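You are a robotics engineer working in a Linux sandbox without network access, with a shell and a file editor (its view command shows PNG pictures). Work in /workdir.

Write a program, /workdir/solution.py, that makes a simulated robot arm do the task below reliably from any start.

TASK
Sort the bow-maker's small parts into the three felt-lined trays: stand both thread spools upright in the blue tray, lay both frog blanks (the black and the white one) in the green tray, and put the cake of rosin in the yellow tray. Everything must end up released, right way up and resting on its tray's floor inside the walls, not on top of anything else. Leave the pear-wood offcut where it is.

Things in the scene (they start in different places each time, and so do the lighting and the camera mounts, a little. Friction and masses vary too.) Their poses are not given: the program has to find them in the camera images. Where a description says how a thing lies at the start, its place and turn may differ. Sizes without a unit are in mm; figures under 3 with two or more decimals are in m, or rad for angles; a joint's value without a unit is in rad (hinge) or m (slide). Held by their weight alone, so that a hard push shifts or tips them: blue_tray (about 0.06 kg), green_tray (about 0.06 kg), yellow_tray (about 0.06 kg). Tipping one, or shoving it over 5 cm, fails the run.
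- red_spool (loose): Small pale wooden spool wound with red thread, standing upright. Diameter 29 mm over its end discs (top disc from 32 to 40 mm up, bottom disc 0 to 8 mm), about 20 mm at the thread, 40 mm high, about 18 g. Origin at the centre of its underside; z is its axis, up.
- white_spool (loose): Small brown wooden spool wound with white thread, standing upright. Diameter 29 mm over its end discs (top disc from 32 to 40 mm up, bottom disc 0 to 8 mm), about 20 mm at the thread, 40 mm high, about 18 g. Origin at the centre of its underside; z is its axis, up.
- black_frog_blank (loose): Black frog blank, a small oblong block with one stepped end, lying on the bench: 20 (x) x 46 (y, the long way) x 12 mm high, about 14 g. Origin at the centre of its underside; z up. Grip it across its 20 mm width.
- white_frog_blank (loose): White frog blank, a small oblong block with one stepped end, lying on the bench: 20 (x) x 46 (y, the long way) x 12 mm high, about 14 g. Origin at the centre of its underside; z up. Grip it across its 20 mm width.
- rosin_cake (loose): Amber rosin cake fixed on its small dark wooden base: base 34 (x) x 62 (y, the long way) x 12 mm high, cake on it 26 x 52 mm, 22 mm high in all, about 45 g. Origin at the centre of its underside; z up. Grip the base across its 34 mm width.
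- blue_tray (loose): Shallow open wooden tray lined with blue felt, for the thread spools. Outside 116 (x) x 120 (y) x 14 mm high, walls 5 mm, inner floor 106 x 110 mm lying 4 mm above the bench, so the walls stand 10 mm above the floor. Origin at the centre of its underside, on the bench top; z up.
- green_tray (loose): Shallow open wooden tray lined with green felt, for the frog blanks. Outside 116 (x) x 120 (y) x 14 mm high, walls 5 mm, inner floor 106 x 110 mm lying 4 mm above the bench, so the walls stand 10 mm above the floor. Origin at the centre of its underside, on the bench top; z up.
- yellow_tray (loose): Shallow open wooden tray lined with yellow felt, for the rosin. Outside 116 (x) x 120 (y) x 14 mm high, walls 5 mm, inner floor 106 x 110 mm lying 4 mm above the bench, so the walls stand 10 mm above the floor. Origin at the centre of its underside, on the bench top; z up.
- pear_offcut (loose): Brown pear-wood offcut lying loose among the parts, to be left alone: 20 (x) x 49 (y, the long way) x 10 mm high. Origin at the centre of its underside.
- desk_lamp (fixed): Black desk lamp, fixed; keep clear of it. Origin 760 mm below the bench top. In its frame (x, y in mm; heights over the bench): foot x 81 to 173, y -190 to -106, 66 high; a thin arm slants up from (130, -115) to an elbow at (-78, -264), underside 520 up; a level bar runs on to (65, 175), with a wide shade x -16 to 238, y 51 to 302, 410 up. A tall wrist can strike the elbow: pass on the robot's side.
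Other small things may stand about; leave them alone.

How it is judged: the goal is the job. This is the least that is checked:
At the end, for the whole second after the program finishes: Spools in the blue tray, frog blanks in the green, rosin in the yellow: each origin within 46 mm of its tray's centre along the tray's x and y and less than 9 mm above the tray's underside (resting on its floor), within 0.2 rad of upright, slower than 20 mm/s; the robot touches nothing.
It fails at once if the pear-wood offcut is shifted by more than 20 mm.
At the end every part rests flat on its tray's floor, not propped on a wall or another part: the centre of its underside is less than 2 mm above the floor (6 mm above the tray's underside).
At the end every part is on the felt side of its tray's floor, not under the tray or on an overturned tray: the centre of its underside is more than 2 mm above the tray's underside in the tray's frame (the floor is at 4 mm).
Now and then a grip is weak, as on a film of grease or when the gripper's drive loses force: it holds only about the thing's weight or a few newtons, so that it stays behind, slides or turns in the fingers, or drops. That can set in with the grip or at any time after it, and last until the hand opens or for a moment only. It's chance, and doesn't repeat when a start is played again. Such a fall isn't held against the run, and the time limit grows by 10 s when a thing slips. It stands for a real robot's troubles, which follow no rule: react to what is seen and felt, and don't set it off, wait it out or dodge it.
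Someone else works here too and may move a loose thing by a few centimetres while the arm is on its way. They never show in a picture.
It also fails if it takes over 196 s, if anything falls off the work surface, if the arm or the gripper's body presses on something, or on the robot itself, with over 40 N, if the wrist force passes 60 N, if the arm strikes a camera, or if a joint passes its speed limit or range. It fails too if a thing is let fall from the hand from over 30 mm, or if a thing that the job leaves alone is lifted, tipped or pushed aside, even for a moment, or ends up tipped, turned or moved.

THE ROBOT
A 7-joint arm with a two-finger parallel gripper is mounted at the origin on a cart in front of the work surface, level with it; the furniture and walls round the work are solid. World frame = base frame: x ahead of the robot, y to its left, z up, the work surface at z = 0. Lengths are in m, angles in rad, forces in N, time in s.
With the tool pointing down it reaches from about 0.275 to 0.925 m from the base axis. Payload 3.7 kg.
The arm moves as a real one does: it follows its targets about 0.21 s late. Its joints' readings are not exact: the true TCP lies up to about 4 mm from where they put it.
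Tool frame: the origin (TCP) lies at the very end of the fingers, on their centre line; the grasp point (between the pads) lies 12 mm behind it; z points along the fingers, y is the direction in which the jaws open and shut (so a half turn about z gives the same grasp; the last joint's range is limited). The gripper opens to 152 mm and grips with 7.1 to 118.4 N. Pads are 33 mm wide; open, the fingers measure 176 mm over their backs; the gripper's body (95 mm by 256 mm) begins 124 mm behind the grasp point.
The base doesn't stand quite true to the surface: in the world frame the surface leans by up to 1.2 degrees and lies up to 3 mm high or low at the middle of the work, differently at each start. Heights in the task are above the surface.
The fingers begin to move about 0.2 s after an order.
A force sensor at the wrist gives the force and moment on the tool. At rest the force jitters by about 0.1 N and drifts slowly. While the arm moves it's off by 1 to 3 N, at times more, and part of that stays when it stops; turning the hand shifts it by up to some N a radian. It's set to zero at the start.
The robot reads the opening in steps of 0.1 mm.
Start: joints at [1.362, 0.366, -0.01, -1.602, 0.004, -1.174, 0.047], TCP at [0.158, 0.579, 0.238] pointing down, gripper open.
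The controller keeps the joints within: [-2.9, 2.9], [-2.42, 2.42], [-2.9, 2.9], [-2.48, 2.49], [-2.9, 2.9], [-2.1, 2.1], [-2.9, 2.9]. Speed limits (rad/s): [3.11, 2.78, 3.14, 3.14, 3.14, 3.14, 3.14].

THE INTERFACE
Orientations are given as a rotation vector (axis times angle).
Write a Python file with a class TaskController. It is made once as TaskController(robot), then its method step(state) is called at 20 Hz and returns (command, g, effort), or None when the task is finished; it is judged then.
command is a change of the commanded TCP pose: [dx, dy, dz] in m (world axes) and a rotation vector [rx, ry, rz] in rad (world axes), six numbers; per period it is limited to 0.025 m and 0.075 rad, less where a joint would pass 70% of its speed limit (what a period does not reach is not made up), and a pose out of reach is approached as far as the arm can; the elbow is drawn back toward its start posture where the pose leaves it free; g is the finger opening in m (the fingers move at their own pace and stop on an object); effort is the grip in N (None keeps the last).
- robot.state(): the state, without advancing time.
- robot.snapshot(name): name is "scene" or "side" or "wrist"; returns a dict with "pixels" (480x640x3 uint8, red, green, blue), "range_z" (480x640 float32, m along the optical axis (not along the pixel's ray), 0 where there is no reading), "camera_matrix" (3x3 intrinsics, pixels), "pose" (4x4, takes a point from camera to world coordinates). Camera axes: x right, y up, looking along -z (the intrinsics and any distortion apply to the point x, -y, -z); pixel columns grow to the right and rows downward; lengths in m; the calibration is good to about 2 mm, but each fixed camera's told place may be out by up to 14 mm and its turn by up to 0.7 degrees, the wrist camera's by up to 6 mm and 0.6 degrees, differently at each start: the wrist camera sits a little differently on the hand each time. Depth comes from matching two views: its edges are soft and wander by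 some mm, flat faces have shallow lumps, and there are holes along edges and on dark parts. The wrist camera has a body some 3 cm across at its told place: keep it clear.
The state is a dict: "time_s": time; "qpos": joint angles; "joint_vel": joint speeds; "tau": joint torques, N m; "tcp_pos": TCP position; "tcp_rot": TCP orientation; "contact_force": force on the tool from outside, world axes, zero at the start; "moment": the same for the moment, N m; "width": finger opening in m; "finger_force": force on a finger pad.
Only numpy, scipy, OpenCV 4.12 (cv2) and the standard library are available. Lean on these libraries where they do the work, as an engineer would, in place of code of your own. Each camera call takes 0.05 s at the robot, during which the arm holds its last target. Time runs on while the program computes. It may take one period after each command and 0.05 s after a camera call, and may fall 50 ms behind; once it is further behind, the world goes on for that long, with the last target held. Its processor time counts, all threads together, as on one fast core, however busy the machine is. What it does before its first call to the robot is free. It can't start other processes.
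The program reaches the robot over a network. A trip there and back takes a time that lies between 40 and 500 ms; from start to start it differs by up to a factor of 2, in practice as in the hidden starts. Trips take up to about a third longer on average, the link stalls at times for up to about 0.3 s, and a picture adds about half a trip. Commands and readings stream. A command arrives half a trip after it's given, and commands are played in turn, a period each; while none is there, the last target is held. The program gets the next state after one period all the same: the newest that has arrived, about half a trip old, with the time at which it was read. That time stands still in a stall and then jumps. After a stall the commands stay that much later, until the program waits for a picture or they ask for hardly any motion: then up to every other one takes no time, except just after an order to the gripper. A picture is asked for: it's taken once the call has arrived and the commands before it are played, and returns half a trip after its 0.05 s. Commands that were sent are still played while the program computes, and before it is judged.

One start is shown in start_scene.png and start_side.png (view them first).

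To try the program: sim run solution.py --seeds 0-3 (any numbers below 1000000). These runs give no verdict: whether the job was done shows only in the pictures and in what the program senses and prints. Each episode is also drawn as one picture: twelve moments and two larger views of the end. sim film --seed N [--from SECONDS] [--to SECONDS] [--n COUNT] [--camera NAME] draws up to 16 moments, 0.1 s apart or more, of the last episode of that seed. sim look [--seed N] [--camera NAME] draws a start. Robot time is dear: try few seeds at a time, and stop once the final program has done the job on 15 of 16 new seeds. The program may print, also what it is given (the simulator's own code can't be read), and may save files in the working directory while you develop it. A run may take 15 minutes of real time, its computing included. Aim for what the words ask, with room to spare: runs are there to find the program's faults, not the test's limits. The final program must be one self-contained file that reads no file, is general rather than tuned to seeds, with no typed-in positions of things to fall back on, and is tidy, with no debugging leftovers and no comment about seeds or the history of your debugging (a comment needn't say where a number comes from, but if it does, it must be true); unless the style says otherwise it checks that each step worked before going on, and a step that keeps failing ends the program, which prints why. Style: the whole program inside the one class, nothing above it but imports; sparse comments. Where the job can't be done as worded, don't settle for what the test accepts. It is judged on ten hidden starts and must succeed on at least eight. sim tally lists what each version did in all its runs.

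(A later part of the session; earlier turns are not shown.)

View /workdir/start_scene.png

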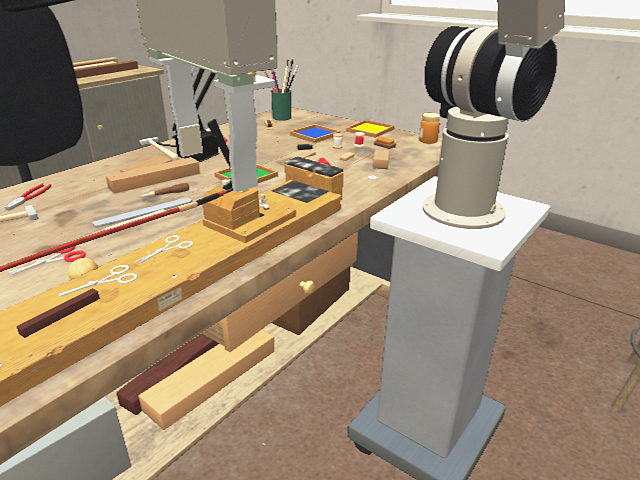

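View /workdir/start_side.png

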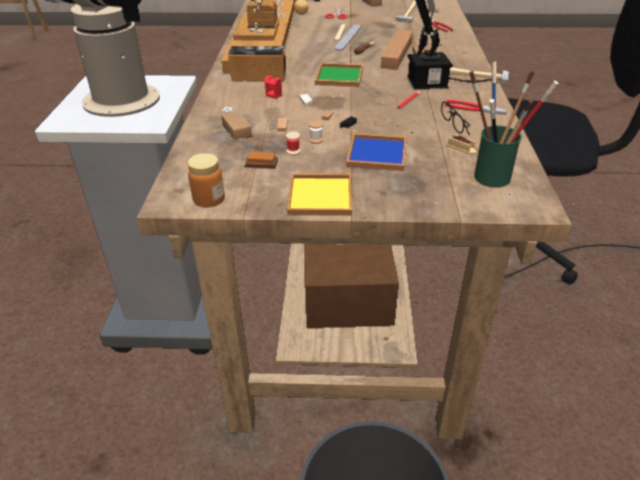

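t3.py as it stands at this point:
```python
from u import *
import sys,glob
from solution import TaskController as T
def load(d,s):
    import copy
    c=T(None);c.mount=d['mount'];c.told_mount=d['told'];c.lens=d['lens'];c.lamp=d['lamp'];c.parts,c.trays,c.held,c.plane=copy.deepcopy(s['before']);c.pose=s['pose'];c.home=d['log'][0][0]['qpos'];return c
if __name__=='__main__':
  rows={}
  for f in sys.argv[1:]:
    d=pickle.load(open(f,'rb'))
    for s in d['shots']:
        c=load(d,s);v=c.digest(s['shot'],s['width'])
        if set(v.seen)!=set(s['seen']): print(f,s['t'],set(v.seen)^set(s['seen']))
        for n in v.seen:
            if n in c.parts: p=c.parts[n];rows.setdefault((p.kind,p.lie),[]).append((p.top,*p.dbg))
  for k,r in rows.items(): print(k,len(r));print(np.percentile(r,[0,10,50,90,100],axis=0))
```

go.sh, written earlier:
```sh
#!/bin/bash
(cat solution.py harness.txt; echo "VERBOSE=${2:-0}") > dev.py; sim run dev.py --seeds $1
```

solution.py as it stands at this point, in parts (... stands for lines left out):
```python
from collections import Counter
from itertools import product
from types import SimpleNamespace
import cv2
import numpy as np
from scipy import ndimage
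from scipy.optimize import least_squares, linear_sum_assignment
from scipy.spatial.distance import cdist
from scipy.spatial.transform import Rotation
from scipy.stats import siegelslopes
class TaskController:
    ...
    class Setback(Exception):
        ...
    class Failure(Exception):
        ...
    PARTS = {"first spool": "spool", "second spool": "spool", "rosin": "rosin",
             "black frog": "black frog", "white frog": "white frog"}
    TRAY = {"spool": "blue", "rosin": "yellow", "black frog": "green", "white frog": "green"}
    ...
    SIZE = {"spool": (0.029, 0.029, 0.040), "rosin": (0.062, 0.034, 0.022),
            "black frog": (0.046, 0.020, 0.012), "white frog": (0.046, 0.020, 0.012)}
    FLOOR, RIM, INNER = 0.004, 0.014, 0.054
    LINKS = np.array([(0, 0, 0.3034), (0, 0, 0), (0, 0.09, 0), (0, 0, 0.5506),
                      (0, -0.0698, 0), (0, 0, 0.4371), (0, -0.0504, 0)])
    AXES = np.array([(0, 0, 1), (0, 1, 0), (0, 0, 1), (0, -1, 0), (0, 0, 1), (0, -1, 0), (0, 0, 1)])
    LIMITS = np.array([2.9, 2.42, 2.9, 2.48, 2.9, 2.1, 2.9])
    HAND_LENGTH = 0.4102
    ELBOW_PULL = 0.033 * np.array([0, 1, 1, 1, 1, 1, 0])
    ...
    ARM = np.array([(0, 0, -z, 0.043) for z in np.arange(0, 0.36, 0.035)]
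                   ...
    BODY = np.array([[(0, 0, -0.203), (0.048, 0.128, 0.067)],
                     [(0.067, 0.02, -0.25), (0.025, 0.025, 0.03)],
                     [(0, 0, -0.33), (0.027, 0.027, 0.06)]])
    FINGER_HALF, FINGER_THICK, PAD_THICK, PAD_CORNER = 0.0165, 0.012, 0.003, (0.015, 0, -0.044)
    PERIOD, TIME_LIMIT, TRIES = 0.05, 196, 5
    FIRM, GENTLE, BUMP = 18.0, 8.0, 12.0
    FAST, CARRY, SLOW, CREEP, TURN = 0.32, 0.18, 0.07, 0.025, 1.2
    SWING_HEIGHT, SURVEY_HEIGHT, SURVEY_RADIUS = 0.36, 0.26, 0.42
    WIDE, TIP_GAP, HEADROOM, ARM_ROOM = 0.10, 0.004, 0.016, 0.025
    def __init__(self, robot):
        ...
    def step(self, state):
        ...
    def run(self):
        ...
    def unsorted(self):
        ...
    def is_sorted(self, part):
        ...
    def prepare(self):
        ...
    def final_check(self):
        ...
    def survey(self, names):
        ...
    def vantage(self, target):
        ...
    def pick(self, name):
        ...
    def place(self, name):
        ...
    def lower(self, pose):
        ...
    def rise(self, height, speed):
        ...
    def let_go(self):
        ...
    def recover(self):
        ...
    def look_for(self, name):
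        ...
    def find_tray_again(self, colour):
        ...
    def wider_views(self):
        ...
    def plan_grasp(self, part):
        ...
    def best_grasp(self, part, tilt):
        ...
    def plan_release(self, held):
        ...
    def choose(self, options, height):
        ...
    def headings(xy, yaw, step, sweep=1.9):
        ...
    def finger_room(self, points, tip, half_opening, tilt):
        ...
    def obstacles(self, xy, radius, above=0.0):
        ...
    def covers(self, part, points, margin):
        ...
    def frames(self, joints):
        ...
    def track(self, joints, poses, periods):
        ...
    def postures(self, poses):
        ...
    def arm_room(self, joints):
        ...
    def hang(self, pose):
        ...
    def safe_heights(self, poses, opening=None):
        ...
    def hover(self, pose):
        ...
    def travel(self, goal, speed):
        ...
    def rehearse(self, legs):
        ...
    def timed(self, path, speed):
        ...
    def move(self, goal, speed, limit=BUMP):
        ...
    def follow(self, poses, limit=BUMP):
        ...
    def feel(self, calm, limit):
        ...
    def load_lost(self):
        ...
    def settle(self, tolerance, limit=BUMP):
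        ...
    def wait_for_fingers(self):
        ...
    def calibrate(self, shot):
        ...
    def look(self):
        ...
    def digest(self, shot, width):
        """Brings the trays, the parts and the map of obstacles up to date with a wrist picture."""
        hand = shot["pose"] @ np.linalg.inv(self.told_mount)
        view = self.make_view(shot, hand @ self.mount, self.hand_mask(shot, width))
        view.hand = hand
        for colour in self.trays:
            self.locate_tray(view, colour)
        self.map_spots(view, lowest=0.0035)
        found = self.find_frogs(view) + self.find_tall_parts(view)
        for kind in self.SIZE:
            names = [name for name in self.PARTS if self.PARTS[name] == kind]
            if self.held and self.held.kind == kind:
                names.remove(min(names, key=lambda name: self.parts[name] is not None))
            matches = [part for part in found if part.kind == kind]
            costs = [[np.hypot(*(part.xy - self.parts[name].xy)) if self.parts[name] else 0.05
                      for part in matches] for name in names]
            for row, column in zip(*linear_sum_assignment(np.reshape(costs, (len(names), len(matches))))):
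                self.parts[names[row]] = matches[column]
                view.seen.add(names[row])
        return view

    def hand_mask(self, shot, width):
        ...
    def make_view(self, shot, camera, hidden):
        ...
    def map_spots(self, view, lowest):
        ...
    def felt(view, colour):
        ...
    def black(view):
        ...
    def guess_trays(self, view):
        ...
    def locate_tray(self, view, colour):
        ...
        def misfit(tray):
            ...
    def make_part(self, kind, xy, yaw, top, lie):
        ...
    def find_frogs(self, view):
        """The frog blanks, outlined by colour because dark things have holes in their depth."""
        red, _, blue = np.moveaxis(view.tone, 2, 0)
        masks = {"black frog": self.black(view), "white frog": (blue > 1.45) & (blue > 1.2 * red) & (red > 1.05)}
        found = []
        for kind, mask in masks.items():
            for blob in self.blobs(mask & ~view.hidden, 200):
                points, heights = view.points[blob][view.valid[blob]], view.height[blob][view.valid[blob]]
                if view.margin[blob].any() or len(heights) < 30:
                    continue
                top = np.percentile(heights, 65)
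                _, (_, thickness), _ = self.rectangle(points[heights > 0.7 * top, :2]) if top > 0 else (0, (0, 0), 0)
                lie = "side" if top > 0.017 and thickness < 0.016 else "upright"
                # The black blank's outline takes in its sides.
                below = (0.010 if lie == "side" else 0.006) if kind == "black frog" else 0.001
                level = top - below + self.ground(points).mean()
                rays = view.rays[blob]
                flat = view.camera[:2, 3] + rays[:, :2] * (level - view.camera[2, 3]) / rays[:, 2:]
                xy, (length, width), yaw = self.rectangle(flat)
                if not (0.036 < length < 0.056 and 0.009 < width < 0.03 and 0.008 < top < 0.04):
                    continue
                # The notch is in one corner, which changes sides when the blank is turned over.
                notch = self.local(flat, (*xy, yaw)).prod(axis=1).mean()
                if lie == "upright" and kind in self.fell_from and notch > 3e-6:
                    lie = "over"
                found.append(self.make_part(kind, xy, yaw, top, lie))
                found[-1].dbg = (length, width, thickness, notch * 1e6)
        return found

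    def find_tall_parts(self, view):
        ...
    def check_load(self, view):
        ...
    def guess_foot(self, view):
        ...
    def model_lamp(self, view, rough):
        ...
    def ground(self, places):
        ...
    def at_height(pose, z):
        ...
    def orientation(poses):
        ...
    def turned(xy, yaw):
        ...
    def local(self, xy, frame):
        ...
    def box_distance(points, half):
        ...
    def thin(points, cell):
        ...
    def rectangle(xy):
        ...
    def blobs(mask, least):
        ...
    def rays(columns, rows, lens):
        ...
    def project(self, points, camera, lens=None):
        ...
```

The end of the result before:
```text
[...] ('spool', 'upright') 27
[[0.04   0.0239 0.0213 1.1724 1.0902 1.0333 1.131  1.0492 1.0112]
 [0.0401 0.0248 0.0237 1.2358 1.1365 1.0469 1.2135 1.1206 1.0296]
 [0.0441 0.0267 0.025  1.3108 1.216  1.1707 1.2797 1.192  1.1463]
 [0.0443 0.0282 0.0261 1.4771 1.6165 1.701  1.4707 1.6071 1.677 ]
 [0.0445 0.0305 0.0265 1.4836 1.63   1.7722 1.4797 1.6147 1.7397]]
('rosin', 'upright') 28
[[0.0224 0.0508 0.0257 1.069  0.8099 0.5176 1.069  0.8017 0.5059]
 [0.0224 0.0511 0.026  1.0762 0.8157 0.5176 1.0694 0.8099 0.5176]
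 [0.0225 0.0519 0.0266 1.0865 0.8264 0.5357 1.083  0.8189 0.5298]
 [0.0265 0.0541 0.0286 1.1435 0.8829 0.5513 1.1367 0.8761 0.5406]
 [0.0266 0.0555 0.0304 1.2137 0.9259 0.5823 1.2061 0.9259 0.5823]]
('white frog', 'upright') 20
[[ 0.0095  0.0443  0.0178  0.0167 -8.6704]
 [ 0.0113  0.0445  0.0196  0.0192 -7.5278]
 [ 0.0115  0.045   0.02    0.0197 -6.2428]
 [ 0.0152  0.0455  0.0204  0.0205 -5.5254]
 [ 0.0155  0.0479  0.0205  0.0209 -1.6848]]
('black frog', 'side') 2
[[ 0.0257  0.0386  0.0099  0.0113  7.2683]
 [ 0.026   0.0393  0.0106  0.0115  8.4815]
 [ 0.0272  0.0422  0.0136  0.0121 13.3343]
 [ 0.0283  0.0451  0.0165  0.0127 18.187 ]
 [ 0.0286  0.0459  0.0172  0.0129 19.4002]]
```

```bash
cd /workdir; cat > t4.py <<'E'
from t3 import *
o=[]
for f,t in (('d/r_217408231.pkl',6.08),('d/r_217458566.pkl',4.49),('d/r_217458566.pkl',6.38)):
    d=pickle.load(open(f,'rb'));s=min(d['shots'],key=lambda s:abs(s['t']-t));c=load(d,s);v=c.digest(s['shot'],s['width'])
    im=s['shot']['pixels'][:360,:,::-1].copy();print(s['seen'],v.seen)
    for p in c.find_frogs(v):
        print(p);u=c.project(np.r_[p.xy,p.top][None],v.camera)[0].astype(int);cv2.circle(im,tuple(u),25,(0,255,0),1)
    o.append(im)
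cv2.imwrite('m.png',np.hstack(o))
E
python3 t4.py
```

View /workdir/m.png

```text
{'green', 'first spool', 'blue'} {'green', 'black frog', 'first spool', 'blue'}
namespace(kind='black frog', xy=array([ 0.7982, -0.0777]), yaw=np.float64(2.051323431898694), top=np.float64(0.022867493015636196), lie='upright', size=(0.046, 0.02, 0.012), dbg=(np.float64(0.04121532440185547), np.float64(0.014157472610473633), np.float64(0.01697869873046875), np.float64(-10.284666956641052)))
{'blue'} {'white frog', 'blue'}
namespace(kind='white frog', xy=array([ 0.8996, -0.0418]), yaw=np.float64(2.8154727323011044), top=np.float64(0.009509868356647203), lie='upright', size=(0.046, 0.02, 0.012), dbg=(np.float64(0.04793493270874023), np.float64(0.017833690643310546), np.float64(0.016696216583251954), np.float64(-1.6847927455954752)))
{'yellow', 'blue'} {'black frog', 'yellow', 'blue'}
namespace(kind='black frog', xy=array([ 0.7988, -0.0719]), yaw=np.float64(3.4310626845890293), top=np.float64(0.025725526560820264), lie='side', size=(0.012, 0.046, 0.02), dbg=(np.float64(0.03859433364868164), np.float64(0.009876758575439452), np.float64(0.012855226516723633), np.float64(7.268326890999822)))
```

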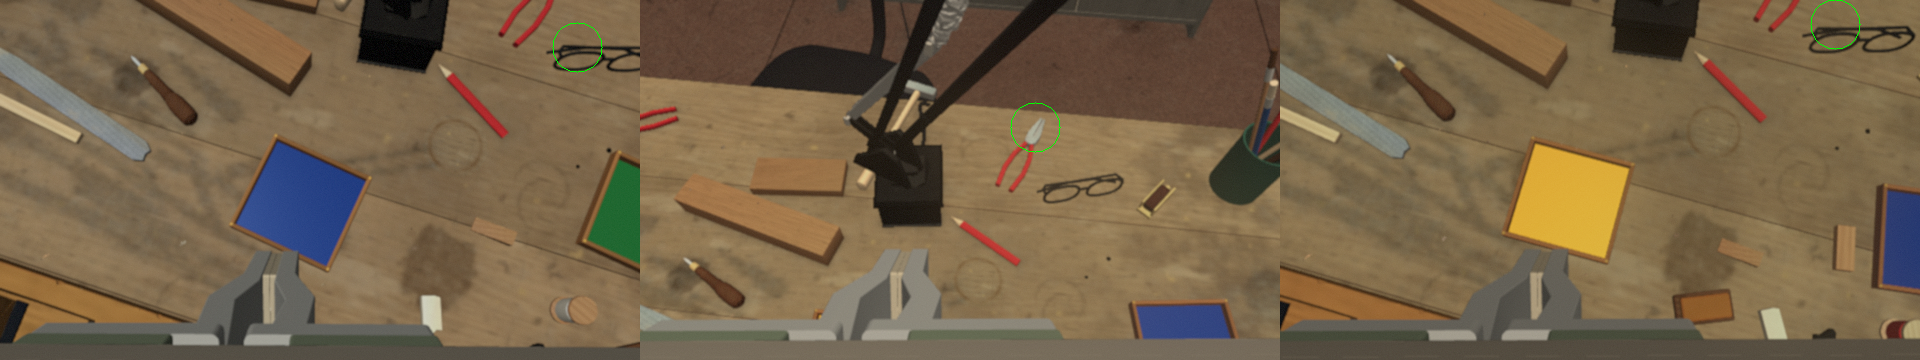

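```bash
cd /workdir; cat > e2.py <<'E'
exec(open('ed.py').read())
span('''                top = np.percentile(heights, 65)''','''                # The black blank's''','''                top = np.percentile(heights, 65)
                if not 0.009 < top < (0.04 if kind in self.fell_from else 0.024):
                    continue
                thickness = self.rectangle(points[heights > 0.7 * top, :2])[1][1]
                lie = "side" if top > 0.017 and thickness < 0.016 else "upright"
''')
rep('''                if not (0.036 < length < 0.056 and 0.009 < width < 0.03 and 0.008 < top < 0.04):
                    continue
''','''                pixel_area = np.mean(((level - view.camera[2, 3]) / view.lens[0, 0]) ** 2 / np.abs(rays[:, 2]) ** 3)
                fill = len(flat) * pixel_area / (length * width)
                if not (0.036 < length < 0.056 and 0.009 < width < 0.03 and fill > 0.75):
                    continue
''')
rep("notch * 1e6)","notch * 1e6, fill)")
rep('''                self.parts[names[row]] = matches[column]
                view.seen.add(names[row])
''','''                if costs[row][column] < 0.1:
                    self.parts[names[row]] = matches[column]
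                    view.seen.add(names[row])
''')
save()
E
python3 e2.py; python3 t3.py d/r_* | head -30; ./go.sh 1,3,4,6 1 2>&1 || true
```

```text
d/r_217458566.pkl 4.4917 {'white frog'}
('spool', 'upright') 27
[[0.04   0.0239 0.0213 1.1724 1.0902 1.0333 1.131  1.0492 1.0112]
 [0.0401 0.0248 0.0237 1.2358 1.1365 1.0469 1.2135 1.1206 1.0296]
 [0.0441 0.0267 0.025  1.3108 1.216  1.1707 1.2797 1.192  1.1463]
 [0.0443 0.0282 0.0261 1.4771 1.6165 1.701  1.4707 1.6071 1.677 ]
 [0.0445 0.0305 0.0265 1.4836 1.63   1.7722 1.4797 1.6147 1.7397]]
('black frog', 'upright') 15
[[ 0.0112  0.0421  0.0169  0.0169 -9.3109  0.8724]
 [ 0.0114  0.0432  0.0173  0.017  -8.7846  0.877 ]
 [ 0.0116  0.0445  0.0189  0.0186 -6.7426  0.8914]
 [ 0.0155  0.0463  0.0215  0.0205 -5.2112  0.905 ]
 [ 0.0155  0.0489  0.0223  0.0209 -2.45    0.9117]]
('white frog', 'upright') 20
[[ 0.0095  0.0443  0.0178  0.0167 -8.6704  0.8316]
 [ 0.0113  0.0445  0.0196  0.0192 -7.5278  0.8814]
 [ 0.0115  0.045   0.02    0.0197 -6.2428  0.8934]
 [ 0.0152  0.0455  0.0204  0.0205 -5.5254  0.9087]
 [ 0.0155  0.0479  0.0205  0.0209 -1.6848  0.9255]]
('rosin', 'upright') 28
[[0.0224 0.0508 0.0257 1.069  0.8099 0.5176 1.069  0.8017 0.5059]
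 [0.0224 0.0511 0.026  1.0762 0.8157 0.5176 1.0694 0.8099 0.5176]
 [0.0225 0.0519 0.0266 1.0865 0.8264 0.5357 1.083  0.8189 0.5298]
 [0.0265 0.0541 0.0286 1.1435 0.8829 0.5513 1.1367 0.8761 0.5406]
 [0.0266 0.0555 0.0304 1.2137 0.9259 0.5823 1.2061 0.9259 0.5823]]
seed 1: ran (78.88 s, 3.43 s of it while the program computed)
  peaks (forces smoothed over 0.04 s; joint_speed as a share of its limit): {'wrist_N': 15.55, 'joint_speed': 0.38}
  printed:
    17.1 got first spool [ 0.486 -0.218  0.003  0.038  0.   ] room 0.022 arm 0.050 w 0.0252 f 18.0
    21.1 release [ 0.566 -0.258  0.008  0.143  0.   ] [-0.4  0.1 -0.1] load [ 9.17e+02 -2.08e-02 -1.10e-03  2.00e-04] w 0.0258
    32.1 got second spool [ 0.406 -0.236  0.005  0.3    0.   ] room 0.020 arm 0.053 w 0.0250 f 18.0
    37.0 release [ 0.61  -0.237  0.007  0.152  0.   ] [-0.5 -0.2  0.1] load [ 9.18e+02 -3.16e-02 -1.30e-03  2.00e-04] w 0.0256
    49.1 got rosin [ 0.455 -0.015  0.004 -1.179  0.   ] room 0.025 arm 0.028 w 0.0339 f 18.0
    53.8 release [0.525 0.157 0.006 0.021 0.   ] [-0.8  0.  -0.1] load [ 1.977e+03 -1.110e-02  8.000e-04  2.000e-04] w 0.0339
    64.1 got black frog [ 0.446 -0.147  0.004  0.094  0.   ] room 0.008 arm 0.056 w 0.0198 f 18.0
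    68.9 release [ 0.448 -0.372  0.011 -0.015  0.   ] [-0.5 -0.1  0. ] load [ 4.97e+02 -1.85e-02 -1.60e-03  2.00e-04] w 0.0198
    71.8 s, white frog: no way leads past the lamp
    71.8 release [ 0.448 -0.372  0.031 -0.015  0.   ] [-0.3  0.1  0. ] load [ 4.97e+02 -1.85e-02 -1.60e-03  2.00e-04] w 0.1000
    74.1 s, white frog: no way leads past the lamp
    74.1 release [ 0.448 -0.372  0.055 -0.015  0.   ] [-0.3  0.1  0.1] load [ 4.97e+02 -1.85e-02 -1.60e-03  2.00e-04] w 0.1000
    75.2 s, white frog: no way leads past the lamp
    75.2 release [ 0.448 -0.372  0.057 -0.015  0.   ] [-0.4  0.1  0.1] load [ 4.97e+02 -1.85e-02 -1.60e-03  2.00e-04] w 0.1000
    76.3 s, white frog: no way leads past the lamp
    76.3 release [ 0.448 -0.372  0.059 -0.015  0.   ] [-0.5  0.   0.1] load [ 4.97e+02 -1.85e-02 -1.60e-03  2.00e-04] w 0.1000
    77.3 s, white frog: no way leads past the lamp
    Stopped: white frog failed 5 times; the last time no way leads past the lamp.
    d/r_217972232.pkl lamp room 0.020 at 57.8 elbow [[ 0.577 -0.018]] maxF 15.9
       first spool upright [20.  2.] 44.0;   second spool upright [-27. -14.] 44.1;   rosin upright [-1.  1.] 26.4;   black frog upright [-20.  14.] 15.4;   white frog upright [-468. -320.] 9.2;
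seed 3: ran (78.73 s, 3.63 s of it while the program computed)
  peaks (forces smoothed over 0.04 s; joint_speed as a share of its limit): {'wrist_N': 14.19, 'joint_speed': 0.25}; upsets: ['red_spool was moved 25 mm at 8.5 s']
  printed:
    17.1 got first spool [ 0.48  -0.191 -0.    -0.462  0.   ] room 0.012 arm 0.023 w 0.0258 f 18.0
    21.1 release [ 0.644 -0.196  0.008  0.031  0.   ] [ 0.  -0.2 -0.6] load [ 9.23e+02  6.80e-03 -7.00e-04  2.00e-04] w 0.0263
    32.4 got second spool [ 0.434 -0.255  0.002 -0.082 -0.27 ] room 0.018 arm 0.044 w 0.0253 f 18.0
    38.4 release [ 0.685 -0.151  0.014 -1.548 -0.27 ] [-0.1  0.  -0.5] load [ 7.54e+02  1.60e-02 -1.40e-03  2.00e-04] w 0.0260
    49.1 got rosin [ 4.370e-01 -1.420e-01 -1.000e-03 -1.208e+00  0.000e+00] room 0.025 arm 0.058 w 0.0339 f 17.9
    53.9 release [0.48  0.149 0.008 0.012 0.   ] [ 0.1 -0.3 -0.6] load [ 2.012e+03  6.200e-03 -8.000e-04  2.000e-04] w 0.0340
    64.2 got black frog [ 0.551 -0.166  0.005 -0.195  0.27 ] room 0.026 arm 0.054 w 0.0192 f 17.9
    69.0 release [ 0.447 -0.378  0.009 -0.095  0.27 ] [-0.   0.  -0.1] load [ 7.19e+02  1.74e-02 -1.30e-03  2.00e-04] w 0.0195
    71.6 s, white frog: no way leads past the lamp
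    71.6 release [ 0.447 -0.378  0.028 -0.095  0.27 ] [ 0.1 -0.2 -0.2] load [ 7.19e+02  1.74e-02 -1.30e-03  2.00e-04] w 0.1000
    73.9 s, white frog: no way leads past the lamp
    73.9 release [ 0.447 -0.378  0.054 -0.095  0.27 ] [ 0.1 -0.2 -0.1] load [ 7.19e+02  1.74e-02 -1.30e-03  2.00e-04] w 0.1000
    74.9 s, white frog: no way leads past the lamp
    74.9 release [ 0.447 -0.378  0.056 -0.095  0.27 ] [ 0.2 -0.2  0.1] load [ 7.19e+02  1.74e-02 -1.30e-03  2.00e-04] w 0.1000
    76.1 s, white frog: no way leads past the lamp
    76.1 release [ 0.447 -0.378  0.058 -0.095  0.27 ] [-0.  -0.3 -0.1] load [ 7.19e+02  1.74e-02 -1.30e-03  2.00e-04] w 0.1000
    77.1 s, white frog: no way leads past the lamp
    Stopped: white frog failed 5 times; the last time no way leads past the lamp.
    d/r_217974723.pkl lamp room 0.015 at 18.1 elbow [[ 0.575 -0.018]] maxF 14.2
       first spool upright [-14.  27.] 44.1;   second spool upright [ 28. -14.] 44.0;   rosin upright [-0.  0.] 26.5;   black frog upright [-20. -15.] 15.4;   white frog upright [-435. -395.] 10.0;
seed 4: stopped at 20.43 s: the arm or the gripper's body pressed on something with over 40 N (arm wrist1 on desk_lamp_c12) (20.43 s, 1.18 s of it while the program computed)
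  peaks (forces smoothed over 0.04 s; joint_speed as a share of its limit): {'wrist_N': 3.03, 'joint_speed': 0.36}
seed 6: ran (80.94 s, 3.82 s of it while the program computed)
  peaks (forces smoothed over 0.04 s; joint_speed as a share of its limit): {'wrist_N': 15.4, 'joint_speed': 0.36}
  printed:
    16.3 got first spool [ 0.521 -0.224  0.004 -0.351  0.   ] room 0.015 arm 0.034 w 0.0260 f 18.0
    20.8 release [ 0.452 -0.423  0.011 -0.027  0.   ] [ 0.  -0.3  0. ] load [ 9.47e+02 -3.92e-02 -7.00e-04  2.00e-04] w 0.0266
    32.4 got second spool [ 0.493 -0.304  0.005 -1.528  0.   ] room 0.024 arm 0.071 w 0.0250 f 18.0
    37.3 release [ 0.498 -0.409  0.009 -0.029  0.   ] [ 0.1 -0.5 -0.3] load [ 9.46e+02 -1.52e-02  4.00e-04  2.00e-04] w 0.0256
    51.4 got rosin [ 0.439 -0.223  0.006 -0.294  0.   ] room 0.019 arm 0.029 w 0.0339 f 18.0
    55.5 release [ 0.624 -0.216  0.008  0.12   0.   ] [ 0.2 -0.1 -0.7] load [ 2.06e+03 -1.73e-02 -2.00e-04  2.00e-04] w 0.0339
    66.7 got black frog [ 0.438 -0.04   0.007  1.59   0.   ] room 0.038 arm 0.055 w 0.0198 f 18.0
    71.9 release [ 0.461  0.128  0.014 -0.046  0.   ] [ 0.1 -0.1 -0.2] load [ 5.90e+02  1.61e-02 -1.20e-03  2.00e-04] w 0.0198
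    74.7 s, white frog: no way leads past the lamp
    74.7 release [ 0.461  0.128  0.101 -0.046  0.   ] [ 0.2 -0.1 -0.1] load [ 5.90e+02  1.61e-02 -1.20e-03  2.00e-04] w 0.1000
    75.7 s, white frog: no way leads past the lamp
    75.7 release [ 0.461  0.128  0.103 -0.046  0.   ] [ 0.  -0.  -0.3] load [ 5.90e+02  1.61e-02 -1.20e-03  2.00e-04] w 0.1000
    76.8 s, white frog: no way leads past the lamp
    76.8 release [ 0.461  0.128  0.105 -0.046  0.   ] [ 0.2 -0.1 -0.2] load [ 5.90e+02  1.61e-02 -1.20e-03  2.00e-04] w 0.1000
    78.0 s, white frog: no way leads past the lamp
    78.0 release [ 0.461  0.128  0.107 -0.046  0.   ] [ 0.2 -0.1 -0.2] load [ 5.90e+02  1.61e-02 -1.20e-03  2.00e-04] w 0.1000
    79.3 s, white frog: no way leads past the lamp
    Stopped: white frog failed 5 times; the last time no way leads past the lamp.
    d/r_217979632.pkl lamp room 0.004 at 59.7 elbow [[ 0.58  -0.026]] maxF 15.6
       first spool upright [-18.  -0.] 44.1;   second spool upright [26. 14.] 44.0;   rosin upright [-0. -1.] 26.4;   black frog upright [ 22. -20.] 15.4;   white frog upright [-425.  132.] 9.4;
seed 1 drawn, picture: /workdir/pics/film_17_1.png
seed 3 drawn, picture: /workdir/pics/film_17_3.png
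seed 4 drawn, picture: /workdir/pics/film_17_4.png
seed 6 drawn, picture: /workdir/pics/film_17_6.png
4 run
```

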